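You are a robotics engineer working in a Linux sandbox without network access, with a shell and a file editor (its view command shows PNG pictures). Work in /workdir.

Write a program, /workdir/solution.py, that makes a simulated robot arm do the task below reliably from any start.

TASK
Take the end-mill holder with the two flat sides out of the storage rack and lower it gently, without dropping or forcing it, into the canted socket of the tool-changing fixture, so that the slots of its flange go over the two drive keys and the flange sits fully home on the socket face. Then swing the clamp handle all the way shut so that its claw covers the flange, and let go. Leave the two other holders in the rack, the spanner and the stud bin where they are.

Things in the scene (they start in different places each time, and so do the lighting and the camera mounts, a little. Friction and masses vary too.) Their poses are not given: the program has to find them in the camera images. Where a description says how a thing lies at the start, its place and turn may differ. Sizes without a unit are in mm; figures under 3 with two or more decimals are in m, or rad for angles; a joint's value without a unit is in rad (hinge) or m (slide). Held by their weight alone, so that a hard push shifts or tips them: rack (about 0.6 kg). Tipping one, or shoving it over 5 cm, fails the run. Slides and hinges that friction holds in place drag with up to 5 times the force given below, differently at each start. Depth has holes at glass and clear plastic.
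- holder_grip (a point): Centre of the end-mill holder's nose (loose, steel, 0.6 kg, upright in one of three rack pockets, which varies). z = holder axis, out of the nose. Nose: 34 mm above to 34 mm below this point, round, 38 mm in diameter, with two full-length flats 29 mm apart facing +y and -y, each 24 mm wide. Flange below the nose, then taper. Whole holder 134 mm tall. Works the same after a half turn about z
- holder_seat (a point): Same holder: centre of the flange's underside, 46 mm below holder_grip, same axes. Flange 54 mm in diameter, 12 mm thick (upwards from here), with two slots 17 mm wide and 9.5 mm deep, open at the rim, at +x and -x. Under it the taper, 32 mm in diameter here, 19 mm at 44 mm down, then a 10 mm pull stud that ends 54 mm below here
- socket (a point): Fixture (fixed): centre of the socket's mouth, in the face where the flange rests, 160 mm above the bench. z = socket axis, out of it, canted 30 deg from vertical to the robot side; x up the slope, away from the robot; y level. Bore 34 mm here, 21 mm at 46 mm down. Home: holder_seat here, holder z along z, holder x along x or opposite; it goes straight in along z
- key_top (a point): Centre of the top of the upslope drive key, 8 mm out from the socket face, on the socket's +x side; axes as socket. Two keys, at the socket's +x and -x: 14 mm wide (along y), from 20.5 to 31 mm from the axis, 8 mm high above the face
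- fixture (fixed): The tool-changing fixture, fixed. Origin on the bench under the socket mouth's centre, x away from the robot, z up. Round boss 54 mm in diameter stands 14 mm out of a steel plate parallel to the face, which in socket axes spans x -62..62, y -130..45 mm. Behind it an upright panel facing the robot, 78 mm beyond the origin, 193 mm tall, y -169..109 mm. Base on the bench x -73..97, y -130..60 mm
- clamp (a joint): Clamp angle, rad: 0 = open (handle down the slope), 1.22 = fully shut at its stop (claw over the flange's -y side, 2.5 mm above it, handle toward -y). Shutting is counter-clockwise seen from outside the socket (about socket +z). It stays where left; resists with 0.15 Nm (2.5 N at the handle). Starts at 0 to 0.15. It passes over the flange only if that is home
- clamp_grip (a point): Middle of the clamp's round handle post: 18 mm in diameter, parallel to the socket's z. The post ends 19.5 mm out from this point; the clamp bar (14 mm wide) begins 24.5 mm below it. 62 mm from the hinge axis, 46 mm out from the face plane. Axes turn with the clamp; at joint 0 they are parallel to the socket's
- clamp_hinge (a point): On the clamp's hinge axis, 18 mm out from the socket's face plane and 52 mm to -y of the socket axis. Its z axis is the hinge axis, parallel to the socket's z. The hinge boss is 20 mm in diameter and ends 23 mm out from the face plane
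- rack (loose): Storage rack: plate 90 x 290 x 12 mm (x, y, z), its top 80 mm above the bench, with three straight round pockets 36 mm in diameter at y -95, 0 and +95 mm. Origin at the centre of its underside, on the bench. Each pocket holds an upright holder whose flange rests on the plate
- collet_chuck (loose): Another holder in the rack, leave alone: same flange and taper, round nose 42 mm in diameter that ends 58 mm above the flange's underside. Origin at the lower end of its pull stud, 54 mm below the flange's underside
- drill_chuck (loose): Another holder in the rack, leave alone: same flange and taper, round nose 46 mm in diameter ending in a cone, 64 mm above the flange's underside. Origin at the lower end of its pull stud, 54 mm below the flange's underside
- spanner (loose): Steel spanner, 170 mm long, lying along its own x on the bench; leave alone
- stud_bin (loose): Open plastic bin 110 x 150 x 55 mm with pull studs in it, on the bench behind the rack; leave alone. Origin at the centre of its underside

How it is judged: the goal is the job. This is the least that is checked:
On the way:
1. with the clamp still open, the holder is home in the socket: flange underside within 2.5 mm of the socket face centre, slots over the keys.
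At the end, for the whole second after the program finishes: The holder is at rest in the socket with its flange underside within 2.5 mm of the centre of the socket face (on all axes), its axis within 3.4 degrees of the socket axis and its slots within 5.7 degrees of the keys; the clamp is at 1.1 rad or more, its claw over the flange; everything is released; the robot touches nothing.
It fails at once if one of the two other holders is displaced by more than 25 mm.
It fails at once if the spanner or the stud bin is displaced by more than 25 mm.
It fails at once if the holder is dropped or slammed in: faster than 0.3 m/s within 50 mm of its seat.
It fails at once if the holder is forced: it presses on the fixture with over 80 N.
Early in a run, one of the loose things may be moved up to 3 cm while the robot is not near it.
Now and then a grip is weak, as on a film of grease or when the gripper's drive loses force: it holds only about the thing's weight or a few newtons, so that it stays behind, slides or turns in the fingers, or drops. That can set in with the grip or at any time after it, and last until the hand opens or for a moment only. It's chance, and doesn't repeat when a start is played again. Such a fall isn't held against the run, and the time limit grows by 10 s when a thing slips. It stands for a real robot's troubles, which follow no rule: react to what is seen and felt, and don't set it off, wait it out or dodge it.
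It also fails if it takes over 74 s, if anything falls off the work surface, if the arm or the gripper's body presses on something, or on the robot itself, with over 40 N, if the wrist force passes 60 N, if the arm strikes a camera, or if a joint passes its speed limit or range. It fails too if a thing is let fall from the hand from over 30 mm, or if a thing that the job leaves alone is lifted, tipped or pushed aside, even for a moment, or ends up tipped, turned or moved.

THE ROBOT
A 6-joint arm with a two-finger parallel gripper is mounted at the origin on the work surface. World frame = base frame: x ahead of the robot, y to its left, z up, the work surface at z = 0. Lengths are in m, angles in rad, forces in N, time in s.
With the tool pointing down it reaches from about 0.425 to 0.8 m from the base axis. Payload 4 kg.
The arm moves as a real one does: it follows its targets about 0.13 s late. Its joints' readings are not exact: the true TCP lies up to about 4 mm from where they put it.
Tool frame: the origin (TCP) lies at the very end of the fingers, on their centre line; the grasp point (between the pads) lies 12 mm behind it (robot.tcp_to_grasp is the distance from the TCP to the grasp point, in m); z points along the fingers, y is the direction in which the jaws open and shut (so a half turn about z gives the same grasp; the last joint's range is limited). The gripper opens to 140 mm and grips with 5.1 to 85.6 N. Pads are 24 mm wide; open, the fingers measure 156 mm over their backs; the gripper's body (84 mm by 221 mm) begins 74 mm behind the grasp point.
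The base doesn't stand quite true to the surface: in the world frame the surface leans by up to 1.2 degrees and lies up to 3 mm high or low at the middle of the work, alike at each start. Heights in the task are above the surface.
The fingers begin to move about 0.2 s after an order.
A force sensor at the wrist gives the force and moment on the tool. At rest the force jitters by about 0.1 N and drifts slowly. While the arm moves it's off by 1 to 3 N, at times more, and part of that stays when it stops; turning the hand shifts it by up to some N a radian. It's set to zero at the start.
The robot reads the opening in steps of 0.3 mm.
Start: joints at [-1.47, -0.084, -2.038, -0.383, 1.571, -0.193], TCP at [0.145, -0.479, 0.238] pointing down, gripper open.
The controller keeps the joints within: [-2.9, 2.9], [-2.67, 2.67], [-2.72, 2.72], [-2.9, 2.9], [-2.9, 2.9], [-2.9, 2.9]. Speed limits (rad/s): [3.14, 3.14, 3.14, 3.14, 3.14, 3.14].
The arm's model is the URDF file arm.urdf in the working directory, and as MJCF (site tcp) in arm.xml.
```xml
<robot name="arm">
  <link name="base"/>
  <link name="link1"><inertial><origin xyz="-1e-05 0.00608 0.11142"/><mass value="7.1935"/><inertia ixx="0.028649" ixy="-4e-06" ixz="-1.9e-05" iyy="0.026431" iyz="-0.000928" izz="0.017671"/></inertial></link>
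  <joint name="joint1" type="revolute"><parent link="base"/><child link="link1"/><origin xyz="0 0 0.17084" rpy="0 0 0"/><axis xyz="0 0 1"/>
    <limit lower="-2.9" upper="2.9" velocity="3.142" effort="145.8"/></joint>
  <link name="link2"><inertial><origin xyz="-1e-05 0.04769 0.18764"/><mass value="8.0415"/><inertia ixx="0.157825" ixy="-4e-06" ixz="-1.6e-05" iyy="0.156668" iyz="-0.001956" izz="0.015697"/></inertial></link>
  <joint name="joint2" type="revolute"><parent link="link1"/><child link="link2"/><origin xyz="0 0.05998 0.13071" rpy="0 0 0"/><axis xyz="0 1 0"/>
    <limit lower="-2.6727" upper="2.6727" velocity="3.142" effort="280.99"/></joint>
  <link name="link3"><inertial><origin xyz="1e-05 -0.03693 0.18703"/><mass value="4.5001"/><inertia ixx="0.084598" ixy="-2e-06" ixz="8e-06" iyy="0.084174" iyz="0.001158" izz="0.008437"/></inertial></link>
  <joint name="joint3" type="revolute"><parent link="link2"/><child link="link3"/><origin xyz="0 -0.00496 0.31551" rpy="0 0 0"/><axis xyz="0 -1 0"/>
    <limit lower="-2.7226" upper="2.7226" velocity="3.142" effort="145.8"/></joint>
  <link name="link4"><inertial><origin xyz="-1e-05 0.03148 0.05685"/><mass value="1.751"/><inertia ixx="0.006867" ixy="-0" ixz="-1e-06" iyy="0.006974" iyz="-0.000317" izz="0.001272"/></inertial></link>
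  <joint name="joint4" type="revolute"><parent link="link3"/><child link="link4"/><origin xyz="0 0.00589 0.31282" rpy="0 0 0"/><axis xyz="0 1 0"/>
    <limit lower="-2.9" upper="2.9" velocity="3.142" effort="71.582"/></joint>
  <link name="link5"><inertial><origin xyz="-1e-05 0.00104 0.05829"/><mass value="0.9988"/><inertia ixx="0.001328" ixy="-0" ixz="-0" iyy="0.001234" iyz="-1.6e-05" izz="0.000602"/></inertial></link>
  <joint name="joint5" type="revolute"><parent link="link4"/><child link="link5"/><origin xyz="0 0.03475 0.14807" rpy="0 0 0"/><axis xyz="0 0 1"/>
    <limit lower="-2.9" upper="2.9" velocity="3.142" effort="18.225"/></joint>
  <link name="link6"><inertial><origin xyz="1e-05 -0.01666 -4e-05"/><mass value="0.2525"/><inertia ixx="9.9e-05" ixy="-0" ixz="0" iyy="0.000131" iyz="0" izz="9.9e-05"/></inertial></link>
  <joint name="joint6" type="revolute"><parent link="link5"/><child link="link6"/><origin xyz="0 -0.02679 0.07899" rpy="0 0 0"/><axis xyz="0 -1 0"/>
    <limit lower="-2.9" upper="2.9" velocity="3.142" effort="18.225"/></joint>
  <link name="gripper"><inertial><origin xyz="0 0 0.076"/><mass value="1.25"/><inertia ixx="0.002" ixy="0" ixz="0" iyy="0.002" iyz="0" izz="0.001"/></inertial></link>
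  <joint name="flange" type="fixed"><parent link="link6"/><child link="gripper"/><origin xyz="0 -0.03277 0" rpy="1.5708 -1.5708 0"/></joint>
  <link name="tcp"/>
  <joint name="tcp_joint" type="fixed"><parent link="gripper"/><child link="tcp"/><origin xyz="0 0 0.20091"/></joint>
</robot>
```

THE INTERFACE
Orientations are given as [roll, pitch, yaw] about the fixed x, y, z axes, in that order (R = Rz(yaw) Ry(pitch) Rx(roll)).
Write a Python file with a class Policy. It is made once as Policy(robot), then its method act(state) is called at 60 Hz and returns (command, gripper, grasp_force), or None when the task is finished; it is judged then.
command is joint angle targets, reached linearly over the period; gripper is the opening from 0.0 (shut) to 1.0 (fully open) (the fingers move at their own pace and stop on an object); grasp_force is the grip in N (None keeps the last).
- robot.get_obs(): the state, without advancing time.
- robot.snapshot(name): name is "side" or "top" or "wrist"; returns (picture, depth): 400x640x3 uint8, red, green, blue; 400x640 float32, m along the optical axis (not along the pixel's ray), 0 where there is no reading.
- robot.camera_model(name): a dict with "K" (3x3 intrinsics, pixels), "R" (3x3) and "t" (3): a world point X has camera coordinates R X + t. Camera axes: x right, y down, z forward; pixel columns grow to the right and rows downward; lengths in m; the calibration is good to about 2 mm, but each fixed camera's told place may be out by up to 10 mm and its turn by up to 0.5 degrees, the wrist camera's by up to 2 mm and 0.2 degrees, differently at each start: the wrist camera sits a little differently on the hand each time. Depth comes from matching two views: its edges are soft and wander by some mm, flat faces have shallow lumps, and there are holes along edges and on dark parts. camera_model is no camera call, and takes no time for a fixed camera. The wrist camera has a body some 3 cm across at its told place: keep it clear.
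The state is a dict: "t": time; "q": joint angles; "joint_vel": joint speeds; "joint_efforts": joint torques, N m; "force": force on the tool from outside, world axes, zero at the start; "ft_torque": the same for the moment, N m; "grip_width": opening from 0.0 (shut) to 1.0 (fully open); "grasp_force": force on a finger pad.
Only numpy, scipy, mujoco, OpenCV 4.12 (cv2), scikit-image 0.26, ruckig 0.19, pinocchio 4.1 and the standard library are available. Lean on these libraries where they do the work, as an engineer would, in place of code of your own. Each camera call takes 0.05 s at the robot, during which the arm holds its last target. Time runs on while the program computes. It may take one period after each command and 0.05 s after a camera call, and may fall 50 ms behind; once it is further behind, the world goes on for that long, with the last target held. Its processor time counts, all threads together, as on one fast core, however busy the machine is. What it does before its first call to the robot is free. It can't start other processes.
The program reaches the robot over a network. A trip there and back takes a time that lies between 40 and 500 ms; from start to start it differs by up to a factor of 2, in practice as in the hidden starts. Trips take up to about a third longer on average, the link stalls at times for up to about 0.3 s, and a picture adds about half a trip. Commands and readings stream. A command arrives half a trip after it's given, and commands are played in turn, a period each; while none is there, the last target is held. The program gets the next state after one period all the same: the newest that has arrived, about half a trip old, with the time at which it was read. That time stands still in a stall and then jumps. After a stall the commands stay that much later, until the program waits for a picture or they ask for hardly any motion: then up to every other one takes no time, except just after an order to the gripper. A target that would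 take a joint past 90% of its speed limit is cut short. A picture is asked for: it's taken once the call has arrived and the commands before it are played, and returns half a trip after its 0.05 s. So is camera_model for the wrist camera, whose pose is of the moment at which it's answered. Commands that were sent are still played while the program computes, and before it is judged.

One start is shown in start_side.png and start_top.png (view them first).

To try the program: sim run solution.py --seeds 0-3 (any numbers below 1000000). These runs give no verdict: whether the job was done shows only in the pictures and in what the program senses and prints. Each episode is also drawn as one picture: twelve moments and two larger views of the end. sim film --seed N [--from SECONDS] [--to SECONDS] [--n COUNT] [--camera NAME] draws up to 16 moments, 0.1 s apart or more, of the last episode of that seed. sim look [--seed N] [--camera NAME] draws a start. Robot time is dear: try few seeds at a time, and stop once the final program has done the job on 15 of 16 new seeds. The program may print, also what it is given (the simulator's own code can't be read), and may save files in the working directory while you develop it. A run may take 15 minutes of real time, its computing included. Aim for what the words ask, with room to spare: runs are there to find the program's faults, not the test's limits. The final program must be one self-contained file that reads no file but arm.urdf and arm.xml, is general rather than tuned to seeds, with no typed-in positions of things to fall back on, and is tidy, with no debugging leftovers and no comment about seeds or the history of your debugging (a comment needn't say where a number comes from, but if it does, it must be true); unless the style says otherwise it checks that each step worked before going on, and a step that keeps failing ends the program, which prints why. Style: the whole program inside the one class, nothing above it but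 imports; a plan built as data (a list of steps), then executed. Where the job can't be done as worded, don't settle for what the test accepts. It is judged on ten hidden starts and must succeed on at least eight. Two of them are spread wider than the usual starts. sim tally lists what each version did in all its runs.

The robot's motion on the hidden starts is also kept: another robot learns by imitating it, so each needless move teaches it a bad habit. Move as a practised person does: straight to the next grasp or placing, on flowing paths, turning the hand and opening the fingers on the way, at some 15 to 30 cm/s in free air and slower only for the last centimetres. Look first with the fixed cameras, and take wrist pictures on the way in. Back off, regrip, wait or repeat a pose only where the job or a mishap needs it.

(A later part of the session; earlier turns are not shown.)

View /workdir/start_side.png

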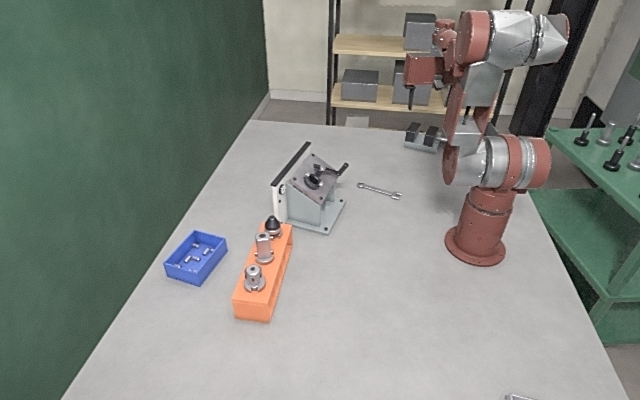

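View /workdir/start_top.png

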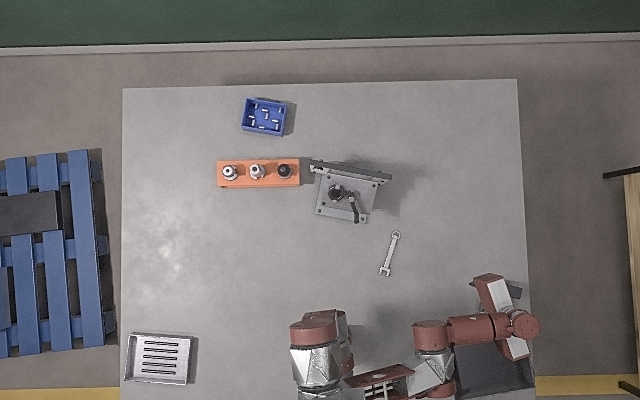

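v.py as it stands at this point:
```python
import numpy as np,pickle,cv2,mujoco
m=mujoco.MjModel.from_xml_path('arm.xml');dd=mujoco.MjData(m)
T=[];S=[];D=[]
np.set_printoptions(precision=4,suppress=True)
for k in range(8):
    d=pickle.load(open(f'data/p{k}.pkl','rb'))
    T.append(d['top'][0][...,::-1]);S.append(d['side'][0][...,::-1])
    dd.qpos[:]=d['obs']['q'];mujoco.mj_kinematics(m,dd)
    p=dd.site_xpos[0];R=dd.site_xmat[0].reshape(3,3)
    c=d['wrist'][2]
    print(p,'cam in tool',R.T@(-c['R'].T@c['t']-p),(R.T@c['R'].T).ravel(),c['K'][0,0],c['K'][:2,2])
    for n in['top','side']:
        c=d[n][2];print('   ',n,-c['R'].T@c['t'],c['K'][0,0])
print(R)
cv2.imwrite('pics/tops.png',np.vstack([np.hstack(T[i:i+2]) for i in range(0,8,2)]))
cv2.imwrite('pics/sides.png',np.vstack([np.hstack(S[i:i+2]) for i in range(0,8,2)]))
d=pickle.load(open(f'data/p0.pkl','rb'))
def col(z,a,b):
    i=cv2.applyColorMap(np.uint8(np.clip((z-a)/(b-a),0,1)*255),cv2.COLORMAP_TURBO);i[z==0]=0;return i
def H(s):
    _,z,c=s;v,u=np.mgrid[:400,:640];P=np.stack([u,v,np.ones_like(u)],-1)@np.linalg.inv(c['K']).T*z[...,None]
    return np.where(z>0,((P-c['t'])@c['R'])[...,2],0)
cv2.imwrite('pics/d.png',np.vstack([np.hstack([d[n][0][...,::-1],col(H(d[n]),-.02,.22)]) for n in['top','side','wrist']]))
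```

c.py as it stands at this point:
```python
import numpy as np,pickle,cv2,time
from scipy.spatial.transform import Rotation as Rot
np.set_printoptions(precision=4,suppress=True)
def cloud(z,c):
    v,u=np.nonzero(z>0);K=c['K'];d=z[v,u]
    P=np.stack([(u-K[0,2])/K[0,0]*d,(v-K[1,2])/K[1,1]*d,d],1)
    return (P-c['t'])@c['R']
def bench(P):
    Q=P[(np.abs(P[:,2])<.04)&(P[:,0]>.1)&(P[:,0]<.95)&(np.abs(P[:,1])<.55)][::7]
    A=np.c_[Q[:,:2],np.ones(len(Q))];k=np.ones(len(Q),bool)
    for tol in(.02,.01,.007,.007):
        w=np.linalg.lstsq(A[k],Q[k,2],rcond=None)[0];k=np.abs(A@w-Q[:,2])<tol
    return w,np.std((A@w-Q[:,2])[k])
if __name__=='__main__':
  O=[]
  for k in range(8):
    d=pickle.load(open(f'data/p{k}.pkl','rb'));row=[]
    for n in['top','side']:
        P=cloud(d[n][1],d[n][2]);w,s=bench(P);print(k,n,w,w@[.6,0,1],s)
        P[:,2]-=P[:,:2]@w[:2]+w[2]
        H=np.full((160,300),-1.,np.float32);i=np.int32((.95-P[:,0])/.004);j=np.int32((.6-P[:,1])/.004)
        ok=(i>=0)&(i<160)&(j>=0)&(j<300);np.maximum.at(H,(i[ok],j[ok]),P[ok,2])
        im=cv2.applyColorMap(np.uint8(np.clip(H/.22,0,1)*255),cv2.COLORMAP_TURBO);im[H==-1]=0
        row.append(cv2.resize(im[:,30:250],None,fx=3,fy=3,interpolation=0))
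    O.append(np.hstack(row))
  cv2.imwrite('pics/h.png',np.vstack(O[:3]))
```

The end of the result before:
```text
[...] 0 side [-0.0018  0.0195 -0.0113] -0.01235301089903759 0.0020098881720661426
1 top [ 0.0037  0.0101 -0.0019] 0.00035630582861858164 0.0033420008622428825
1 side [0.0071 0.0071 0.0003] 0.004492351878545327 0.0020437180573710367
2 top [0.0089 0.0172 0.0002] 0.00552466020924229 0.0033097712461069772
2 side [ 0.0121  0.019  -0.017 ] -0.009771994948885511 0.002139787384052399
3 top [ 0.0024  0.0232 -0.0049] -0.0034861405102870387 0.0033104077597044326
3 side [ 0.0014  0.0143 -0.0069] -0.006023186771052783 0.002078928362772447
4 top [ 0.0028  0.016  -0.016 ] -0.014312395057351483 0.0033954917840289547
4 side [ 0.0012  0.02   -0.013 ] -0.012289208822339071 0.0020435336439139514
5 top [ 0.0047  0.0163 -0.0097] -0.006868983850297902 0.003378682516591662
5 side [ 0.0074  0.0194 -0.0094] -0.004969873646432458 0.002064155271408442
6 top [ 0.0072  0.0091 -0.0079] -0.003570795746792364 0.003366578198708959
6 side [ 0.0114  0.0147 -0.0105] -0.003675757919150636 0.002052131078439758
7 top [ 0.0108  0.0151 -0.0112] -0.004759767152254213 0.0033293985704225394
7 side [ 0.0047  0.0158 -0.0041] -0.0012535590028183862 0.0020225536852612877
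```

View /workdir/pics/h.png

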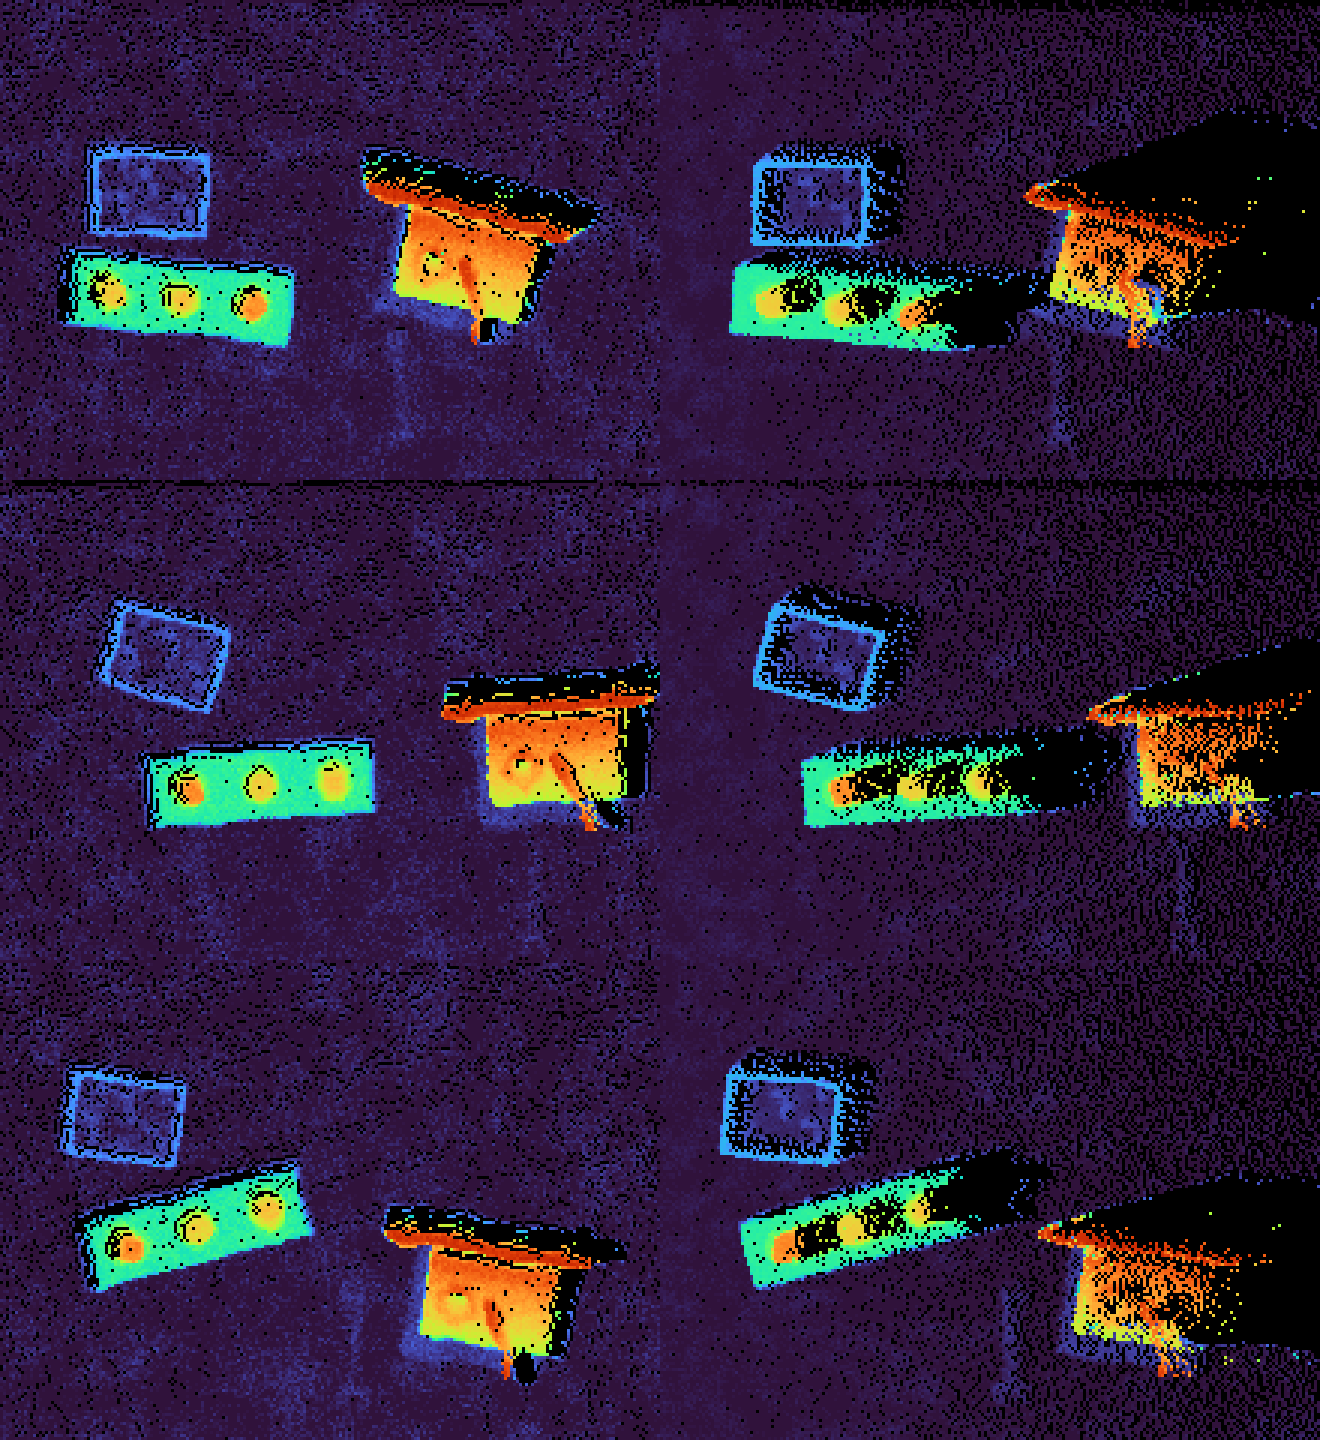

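```bash
cd /workdir; cat > probe2.py <<'E'
import numpy as np, pickle, glob, cv2, mujoco, time
from scipy.spatial.transform import Rotation as Rot
class Policy:
    def __init__(s, robot):
        s.m=mujoco.MjModel.from_xml_path('arm.xml');s.d=mujoco.MjData(s.m)
        s.r=robot; s.st=robot.get_obs(); s.q=s.st['q'].copy(); s.g=1.;s.log=[];s.pics=[];s.gen=s.run()
    def fk(s,q):
        s.d.qpos[:]=q;mujoco.mj_kinematics(s.m,s.d);return s.d.site_xpos[0].copy(),s.d.site_xmat[0].reshape(3,3).copy()
    def ik(s,p,R,q):
        q=q.copy();J=np.zeros((6,6))
        for _ in range(100):
            a,B=s.fk(q);e=np.r_[p-a,Rot.from_matrix(R@B.T).as_rotvec()]
            if np.abs(e).max()<1e-6:break
            mujoco.mj_comPos(s.m,s.d);mujoco.mj_jacSite(s.m,s.d,J[:3],J[3:],0)
            dq=np.linalg.solve(J.T@J+1e-5*np.eye(6),J.T@e);q+=dq*min(1,.3/np.abs(dq).max())
        return q
    def go(s,p,R,T):
        q0=s.q.copy();q1=s.ik(p,R,q0);n=int(T*60)
        for i in range(1,n+1):
            u=i/n;s.q=q0+(q1-q0)*u**3*(10-15*u+6*u*u);yield
    def wait(s,T):
        for _ in range(int(T*60)):yield
    def pic(s,name):
        t0=s.r.get_obs()['t'];im=s.r.snapshot('wrist');o=s.r.get_obs();c=s.r.camera_model('wrist')
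        s.pics.append((name,im[0],im[1],c,o,s.q.copy()));print(name,t0,o['t'],s.r.get_obs()['t'],np.round(o['q']-s.q,4))
    def coarse(s):
        z=s.r.snapshot('top')[1];c=s.r.camera_model('top');t0=time.process_time()
        v,u=np.nonzero(z>0);K=c['K'];d=z[v,u]
        P=(np.stack([(u-K[0,2])/K[0,0]*d,(v-K[1,2])/K[1,1]*d,d],1)-c['t'])@c['R']
        Q=P[(np.abs(P[:,2])<.04)&(P[:,0]>.1)&(P[:,0]<.95)&(np.abs(P[:,1])<.55)][::7]
        A=np.c_[Q[:,:2],np.ones(len(Q))];k=np.ones(len(Q),bool)
        for tol in(.02,.01,.007,.007):
            w=np.linalg.lstsq(A[k],Q[k,2],rcond=None)[0];k=np.abs(A@w-Q[:,2])<tol
        P[:,2]-=P[:,:2]@w[:2]+w[2]
        C=.005;o=np.array([.15,-.65]);H=np.zeros((180,260),np.float32);ij=np.int32(np.round((P[:,:2]-o)/C))
        ok=(ij>=0).all(1)&(ij<H.shape).all(1)&(P[:,2]<.23);np.maximum.at(H,tuple(ij[ok].T),P[ok,2]);H=cv2.medianBlur(H,3)
        def rack(x,y):
            h=np.where((abs(x)<.045)&(abs(y)<.145),.08,0.);m=(abs(x)<.055)&(abs(y)<.16)
            for c in(-.095,0,.095):h[np.hypot(x,y-c)<.02]=.14
            return h,m
        def fix(x,y):
            h=np.where((x>-.047)&(x<.07)&(y>-.13)&(y<.045),.144+x*.577,0.);h[(abs(x-.083)<.011)&(y>-.169)&(y<.109)]=.193
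            return h,(x>-.07)&(x<.11)&(y>-.18)&(y<.12)
        out=[]
        for f,yaws in((rack,range(-90,90,5)),(fix,range(-80,81,5))):
            best=[];X,Y=np.mgrid[-42:43,-42:43]*C
            for a in np.radians(list(yaws)):
                h,m=f(np.cos(a)*X+np.sin(a)*Y,-np.sin(a)*X+np.cos(a)*Y)
                r=cv2.matchTemplate(H,np.float32(h),cv2.TM_SQDIFF,mask=np.float32(m))/m.sum()
                i=np.unravel_index(r.argmin(),r.shape);best.append((r[i],a,*(o+(np.array(i)+42)*C)))
            out.append(min(best))
        _,a,x,y=out[0];pk=[np.array([x-np.sin(a)*c,y+np.cos(a)*c]) for c in(-.095,0,.095)]
        hs=[np.percentile(P[np.linalg.norm(P[:,:2]-p,axis=1)<.02,2],80) for p in pk]
        print(np.round(out,4),hs,time.process_time()-t0)
        return pk[np.argmax(hs)],out[1]
    def run(s):
        h,(_,a,x,y)=s.coarse()
        Rz=lambda a:Rot.from_euler('z',a).as_matrix();D=np.diag([1.,-1,-1])
        s.g=.5
        yield from s.go(np.r_[h,.24],Rz(np.arctan2(h[1],h[0]))@D,4)
        yield from s.wait(.3);s.pic('h24')
        yield from s.go(np.r_[h,.20],Rz(np.arctan2(h[1],h[0]))@D,.7)
        yield from s.wait(.3);s.pic('h20')
        S=Rz(a)@Rot.from_euler('y',-np.pi/6).as_matrix();p=np.array([x,y,.16])
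        yield from s.go(np.r_[h,.28],Rz(np.arctan2(h[1],h[0]))@D,.7)
        s.g=29/140
        yield from s.go(p+S@[0,0,.14],S@D,2)
        yield from s.wait(.3);s.pic('s14')
        yield from s.go(p+S@[-.02,0,.11],S@D,.7)
        yield from s.wait(.3);s.pic('s11')
        pickle.dump(dict(pics=s.pics,log=s.log,h=h,S=S,p=p),open('data/w%d.pkl'%len(glob.glob('data/w*.pkl')),'wb'))
    def act(s,st):
        s.st=st
        try:next(s.gen)
        except StopIteration:return None
        s.log.append((st,s.q.copy()))
        return s.q,s.g,None
E
sim run probe2.py --seeds 0-3
cat > v.py <<'E'
import numpy as np,pickle,cv2
def col(z,a,b):
    i=cv2.applyColorMap(np.uint8(np.clip((z-a)/(b-a),0,1)*255),cv2.COLORMAP_TURBO);i[z==0]=0;return i
d=pickle.load(open('data/w0.pkl','rb'))
cv2.imwrite('pics/a.png',np.vstack([np.hstack([p[1][...,::-1],col(p[2],.15,.42)]) for p in d['pics']]))
E
python v.py
```

View /workdir/pics/a.png

```text
seed 0: ran (11.95 s, 0.28 s of it while the program computed)
  peaks (forces smoothed over 0.04 s; joint_speed as a share of its limit): {'wrist_N': 1.82, 'joint_speed': 0.32}
  printed:
    [[ 3.000e-04 -8.730e-02  5.500e-01  2.350e-01]
     [ 1.400e-03 -2.618e-01  5.950e-01 -9.500e-02]] [np.float64(0.15882323286562144), np.float64(0.14083811035929975), np.float64(0.1396743324470927)] 0.43599017800000006
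    h24 4.7 4.8667 4.9333 [-0.0002 -0.     -0.     -0.      0.0001 -0.    ]
    h20 5.9333 6.0917 6.1583 [ 0.     -0.0003  0.0004  0.0001  0.     -0.    ]
    s14 9.15 9.3167 9.3917 [ 0.0003 -0.0005  0.0003  0.0001 -0.      0.    ]
    s11 10.3917 10.55 10.6167 [-0.0001 -0.0006  0.0004  0.0002  0.      0.0002]
seed 1: ran (12.18 s, 0.23 s of it while the program computed)
  peaks (forces smoothed over 0.04 s; joint_speed as a share of its limit): {'wrist_N': 1.71, 'joint_speed': 0.26}
  printed:
    [[ 3.000e-04 -8.730e-02  4.400e-01  2.150e-01]
     [ 1.700e-03 -1.745e-01  4.900e-01 -1.250e-01]] [np.float64(0.1396799365228787), np.float64(0.1597260451375995), np.float64(0.13952827165836273)] 0.39884490400000006
    h24 4.6667 4.875 4.9667 [-0.0002  0.      0.     -0.      0.0001  0.    ]
    h20 5.9667 6.1667 6.2667 [ 0.     -0.0004  0.0003  0.0001 -0.      0.    ]
    s14 9.2583 9.4667 9.5583 [ 0.0005 -0.0003  0.0002  0.0001 -0.     -0.    ]
    s11 10.5583 10.7417 10.8417 [-0.0001 -0.0007  0.0722  0.0002  0.     -0.    ]
seed 2: ran (11.78 s, 0.25 s of it while the program computed)
  peaks (forces smoothed over 0.04 s; joint_speed as a share of its limit): {'wrist_N': 1.95, 'joint_speed': 0.38}
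  printed:
    [[ 3.000e-04  2.618e-01  5.900e-01  2.150e-01]
     [ 1.400e-03 -1.745e-01  4.900e-01 -1.250e-01]] [np.float64(0.1426038478415316), np.float64(0.13639155806980563), np.float64(0.16026119652243676)] 0.41672384000000007
    h24 4.6583 4.7917 4.8583 [-0.0004 -0.     -0.     -0.      0.0001  0.    ]
    h20 5.8583 6.0 6.0583 [ 0.     -0.0003  0.0003  0.0001 -0.     -0.    ]
    s14 9.0583 9.2 9.2583 [ 0.0005 -0.0008  0.0004  0.0001 -0.0001  0.    ]
    s11 10.2583 10.4 10.4583 [-0.0001 -0.0004  0.0722  0.0002  0.      0.    ]
seed 3: ran (12.17 s, 0.26 s of it while the program computed)
  peaks (forces smoothed over 0.04 s; joint_speed as a share of its limit): {'wrist_N': 2.37, 'joint_speed': 0.31}
  printed:
    [[ 4.00e-04  8.73e-02  5.45e-01  1.30e-01]
     [ 1.40e-03  8.73e-02  5.60e-01 -2.20e-01]] [np.float64(0.14122353399465287), np.float64(0.13858608769370184), np.float64(0.1607567882827958)] 0.451825139
    h24 4.7 4.8833 4.9833 [-0.0003 -0.     -0.     -0.      0.0001 -0.    ]
    h20 5.9833 6.175 6.275 [ 0.     -0.0003  0.0003  0.0001 -0.     -0.    ]
    s14 9.2667 9.4583 9.55 [ 0.0008 -0.0005  0.0004  0.0001 -0.0001  0.    ]
    s11 10.55 10.7333 10.8333 [-0.     -0.0005  0.0003  0.0001  0.      0.    ]
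seed 0 drawn, picture: /workdir/pics/film_12_0.png
seed 1 drawn, picture: /workdir/pics/film_12_1.png
seed 2 drawn, picture: /workdir/pics/film_12_2.png
seed 3 drawn, picture: /workdir/pics/film_12_3.png
4 run
```

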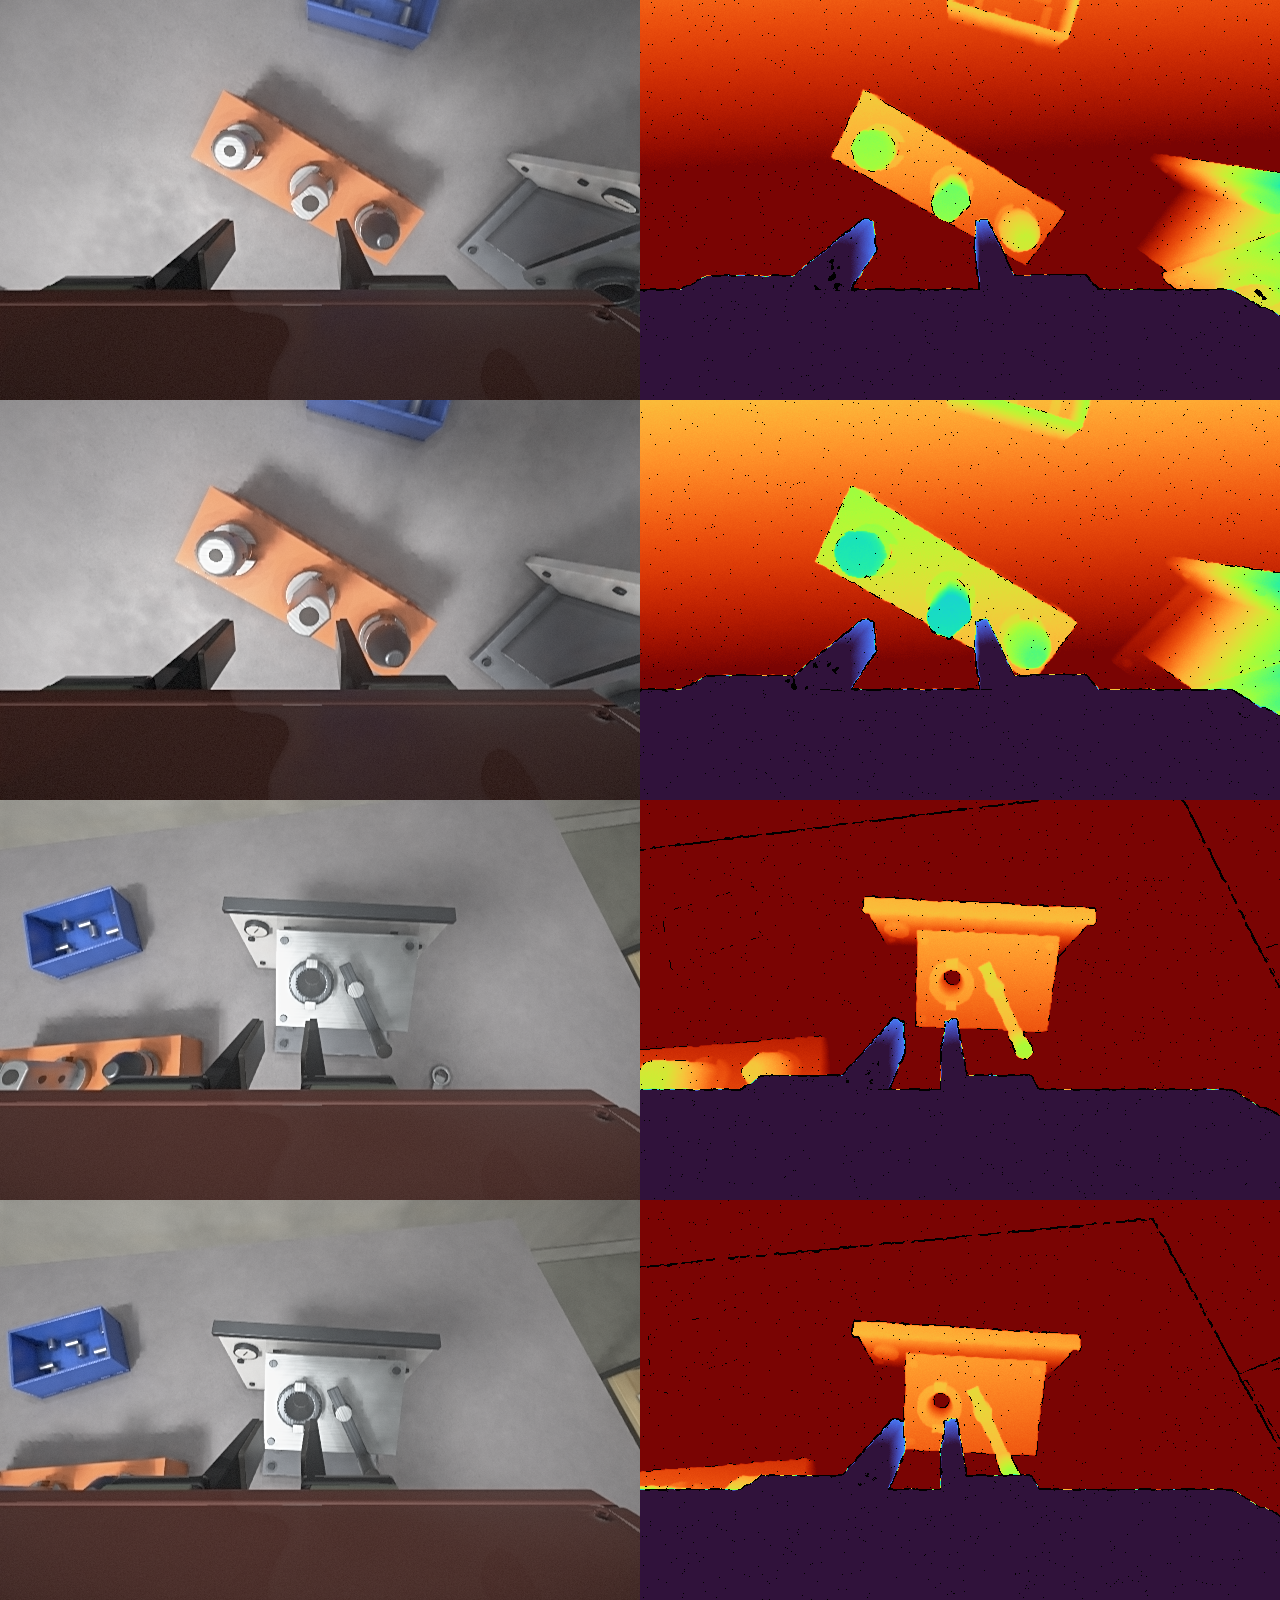

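```bash
cd /workdir; cat > k.py <<'E'
import numpy as np,pickle,mujoco
from scipy.spatial.transform import Rotation as Rot
import probe2
np.set_printoptions(precision=2,suppress=True,linewidth=160)
class R_:
    def get_obs(s):return dict(q=np.array([-1.47, -0.084, -2.038, -0.383, 1.571, -0.193]))
s=probe2.Policy(R_())
Rz=lambda a:Rot.from_euler('z',a).as_matrix();Ry=lambda a:Rot.from_euler('y',a).as_matrix();D=np.diag([1.,-1,-1])
q0=s.ik(np.array([.55,-.1,.25]),D,s.q)
if __name__=='__main__':
 for x in(.43,.46,.49,.55,.7):
  for yaw in(-.17,.3):
   S=Rz(yaw)@Ry(-np.pi/6);p=np.array([x,-.12,.16]);print('x',x,'yaw',yaw)
   for tilt in (0,15,30):
    print('  tilt',tilt,np.array([s.ik(p+S@o,S@Ry(np.radians(tilt))@D,q0)[2] for o in([0,0,.036],[0,0,.1],[0,0,.14],[-.058,-.073,.04],[-.058,-.073,.08],[0,-.114,.04],[0,-.114,.11])]), s.ik(p+S@[0,0,.1],S@Ry(np.radians(tilt))@D,q0))
 for k in range(8):
    d=pickle.load(open(f'data/p{k}.pkl','rb'))
    class F(R_):
        def snapshot(s,n):return d[n][:2]
        def camera_model(s,n):return d[n][2]
    probe2.Policy(F()).coarse()
E
python k.py
```

View /workdir/pics/film_12_1.png

```text
x 0.43 yaw -0.17
  tilt 0 [-2.88 -2.87 -2.79 -3.01 -2.98 -2.77 -2.74] [-0.71 -0.81 -2.87 -0.95  1.83 -0.48]
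  tilt 15 [-2.64 -2.59 -2.52 -2.77 -2.73 -2.54 -2.48] [-0.6  -0.69 -2.59 -0.56  1.68 -0.42]
  tilt 30 [-2.35 -2.29 -2.23 -2.5  -2.47 -2.27 -2.21] [-0.53 -0.48 -2.29 -0.24  1.57 -0.36]
x 0.43 yaw 0.3
  tilt 0 [-2.78 -2.68 -2.57 -2.71 -2.66 -2.49 -2.42] [-0.9  -0.79 -2.68 -0.52  2.06 -1.15]
  tilt 15 [-2.57 -2.49 -2.41 -2.55 -2.51 -2.32 -2.25] [-0.73 -0.62 -2.49 -0.43  1.79 -1.01]
  tilt 30 [-2.34 -2.27 -2.21 -2.37 -2.34 -2.12 -2.06] [-0.58 -0.45 -2.27 -0.26  1.57 -0.88]
x 0.46 yaw -0.17
  tilt 0 [-2.78 -2.81 -2.77 -2.91 -2.94 -2.69 -2.7 ] [-0.64 -0.51 -2.81 -1.21  1.8  -0.41]
  tilt 15 [-2.56 -2.53 -2.48 -2.7  -2.68 -2.47 -2.43] [-0.55 -0.53 -2.53 -0.67  1.67 -0.37]
  tilt 30 [-2.27 -2.22 -2.17 -2.43 -2.4  -2.19 -2.15] [-0.49 -0.36 -2.22 -0.29  1.57 -0.32]
x 0.46 yaw 0.3
  tilt 0 [-2.7  -2.64 -2.56 -2.64 -2.62 -2.42 -2.37] [-0.83 -0.59 -2.64 -0.73  2.04 -1.07]
  tilt 15 [-2.5  -2.44 -2.37 -2.48 -2.46 -2.24 -2.19] [-0.67 -0.48 -2.44 -0.53  1.79 -0.96]
  tilt 30 [-2.26 -2.2  -2.15 -2.29 -2.27 -2.03 -1.99] [-0.54 -0.33 -2.2  -0.3   1.57 -0.84]
x 0.49 yaw -0.17
  tilt 0 [-2.68 -2.73 -2.71 -2.82 -2.87 -2.61 -2.64] [-0.58 -0.3  -2.73 -1.35  1.77 -0.36]
  tilt 15 [-2.47 -2.46 -2.42 -2.62 -2.62 -2.39 -2.37] [-0.51 -0.38 -2.46 -0.75  1.66 -0.33]
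  tilt 30 [-2.18 -2.15 -2.11 -2.35 -2.33 -2.11 -2.08] [-0.46 -0.25 -2.15 -0.33  1.57 -0.29]
x 0.49 yaw 0.3
  tilt 0 [-2.62 -2.59 -2.53 -2.57 -2.56 -2.34 -2.31] [-0.77 -0.41 -2.59 -0.88  2.02 -1.  ]
  tilt 15 [-2.41 -2.37 -2.32 -2.41 -2.39 -2.16 -2.12] [-0.63 -0.35 -2.37 -0.61  1.78 -0.91]
  tilt 30 [-2.17 -2.13 -2.08 -2.2  -2.19 -1.94 -1.9 ] [-0.5  -0.23 -2.13 -0.33  1.57 -0.8 ]
x 0.55 yaw -0.17
  tilt 0 [-2.48 -2.55 -2.56 -2.63 -2.69 -2.42 -2.48] [-0.49 -0.04 -2.55 -1.45  1.73 -0.28]
  tilt 15 [-2.28 -2.3  -2.28 -2.45 -2.46 -2.22 -2.23] [-0.44 -0.15 -2.3  -0.84  1.64 -0.26]
  tilt 30 [-1.98 -1.98 -1.95 -2.17 -2.17 -1.92 -1.92] [-0.41 -0.05 -1.98 -0.36  1.57 -0.24]
x 0.55 yaw 0.3
  tilt 0 [-2.43 -2.45 -2.42 -2.4  -2.42 -2.16 -2.17] [-0.66 -0.13 -2.45 -1.07  1.99 -0.89]
  tilt 15 [-2.23 -2.22 -2.19 -2.23 -2.24 -1.97 -1.96] [-0.55 -0.13 -2.22 -0.7   1.77 -0.83]
  tilt 30 [-1.97 -1.96 -1.92 -2.02 -2.01 -1.73 -1.72] [-0.45 -0.03 -1.96 -0.36  1.57 -0.75]
x 0.7 yaw -0.17
  tilt 0 [-1.94 -2.04 -2.08 -2.12 -2.19 -1.91 -2.01] [-0.35  0.38 -2.04 -1.36  1.66 -0.16]
  tilt 15 [-1.73 -1.8  -1.82 -1.94 -1.99 -1.7  -1.76] [-0.33  0.31 -1.8  -0.8   1.61 -0.16]
  tilt 30 [-1.39 -1.44 -1.44 -1.64 -1.67 -1.35 -1.4 ] [-0.32  0.41 -1.44 -0.27  1.57 -0.15]
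x 0.7 yaw 0.3
  tilt 0 [-1.9  -1.97 -1.99 -1.91 -1.95 -1.63 -1.69] [-0.49  0.34 -1.97 -1.13  1.93 -0.72]
  tilt 15 [-1.69 -1.73 -1.74 -1.72 -1.75 -1.4  -1.45] [-0.42  0.33 -1.73 -0.69  1.74 -0.7 ]
  tilt 30 [-1.38 -1.41 -1.41 -1.45 -1.47 -1.07 -1.1 ] [-0.35  0.43 -1.41 -0.26  1.57 -0.65]
[[ 0.   -0.09  0.55  0.23]
 [ 0.   -0.26  0.59 -0.1 ]] [np.float64(0.15882323286562144), np.float64(0.14083811035929975), np.float64(0.1396743324470927)] 0.606293476
[[ 0.    0.09  0.55  0.13]
 [ 0.    0.09  0.56 -0.22]] [np.float64(0.14122353399465287), np.float64(0.13858608769370184), np.float64(0.1607567882827958)] 0.7532172830000001
[[ 0.    0.26  0.59  0.21]
 [ 0.   -0.17  0.49 -0.12]] [np.float64(0.1426038478415316), np.float64(0.13639155806980563), np.float64(0.16026119652243676)] 0.7491073190000002
[[ 0.   -0.09  0.44  0.21]
 [ 0.   -0.17  0.49 -0.12]] [np.float64(0.1396799365228787), np.float64(0.1597260451375995), np.float64(0.13952827165836273)] 0.7535085939999999
[[ 0.   -0.09  0.54  0.24]
 [ 0.    0.    0.66 -0.21]] [np.float64(0.158658735037452), np.float64(0.14065631239155313), np.float64(0.1356617240506238)] 0.7625556950000005
[[ 0.   -0.44  0.43  0.12]
 [ 0.   -0.09  0.67 -0.17]] [np.float64(0.1426754898587631), np.float64(0.15831328991923385), np.float64(0.13977772373024408)] 0.746076092
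[[ 0.    0.35  0.46  0.24]
 [ 0.    0.26  0.68 -0.17]] [np.float64(0.16193391637823762), np.float64(0.14283891408470595), np.float64(0.14108750251034097)] 0.692604856
[[ 0.   -0.09  0.5   0.15]
 [ 0.    0.26  0.58 -0.21]] [np.float64(0.14370609408150495), np.float64(0.14183382043033935), np.float64(0.1609160211905703)] 0.6156012289999993
```

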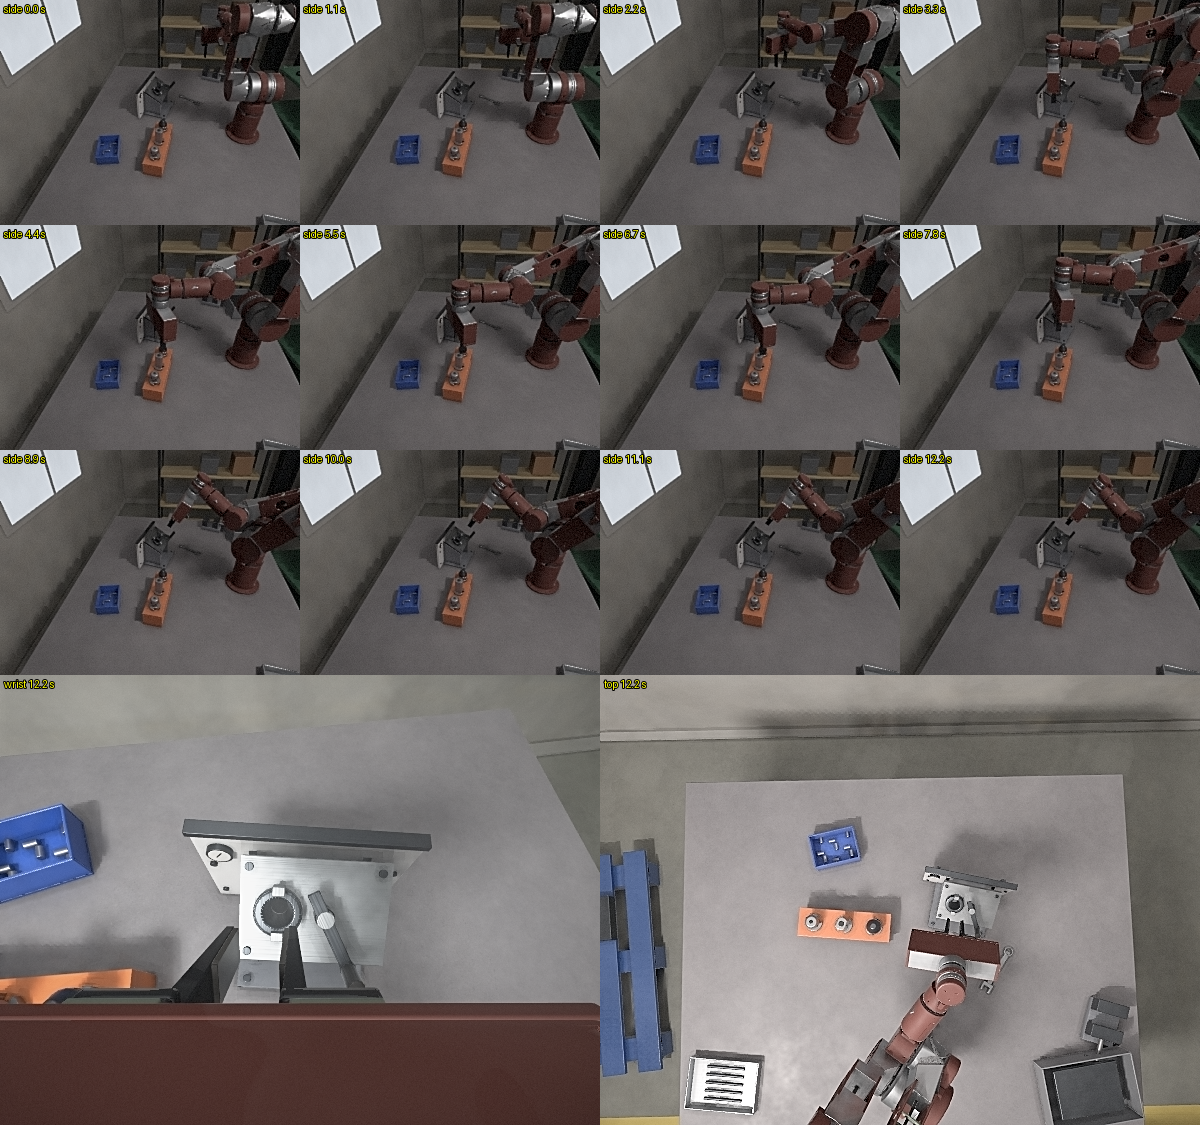

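```bash
cd /workdir; cat > v.py <<'E'
import numpy as np,pickle,cv2
from c import cloud
def col(z,a,b):
    return cv2.applyColorMap(np.uint8(np.clip((z-a)/(b-a),0,1)*255),cv2.COLORMAP_TURBO)
def XYZ(p):
    z,c=p[2],p[3];v,u=np.mgrid[:400,:640];P=np.stack([u,v,np.ones_like(u)],-1)@np.linalg.inv(c['K']).T*z[...,None]
    return (P-c['t'])@c['R']
rows=[]
up=lambda i,f:cv2.resize(i,None,fx=f,fy=f,interpolation=cv2.INTER_NEAREST)
for k in range(4):
    d=pickle.load(open(f'data/w{k}.pkl','rb'))
    p=d['pics'][0];P=XYZ(p);h=col(P[...,2],.07,.17);h[p[2]==0]=0
    a=[up(i[150:250,262:362],4) for i in(p[1][...,::-1],h)]
    p=d['pics'][2];P=(XYZ(p)-d['p'])@d['S'];h=col(P[...,2],-.04,.02);h[p[2]==0]=0
    a+=[up(i[130:230,262:362],4) for i in(p[1][...,::-1],h)]
    rows.append(np.hstack(a))
cv2.imwrite('pics/a.png',np.vstack(rows))
E
python v.py
```

View /workdir/pics/a.png

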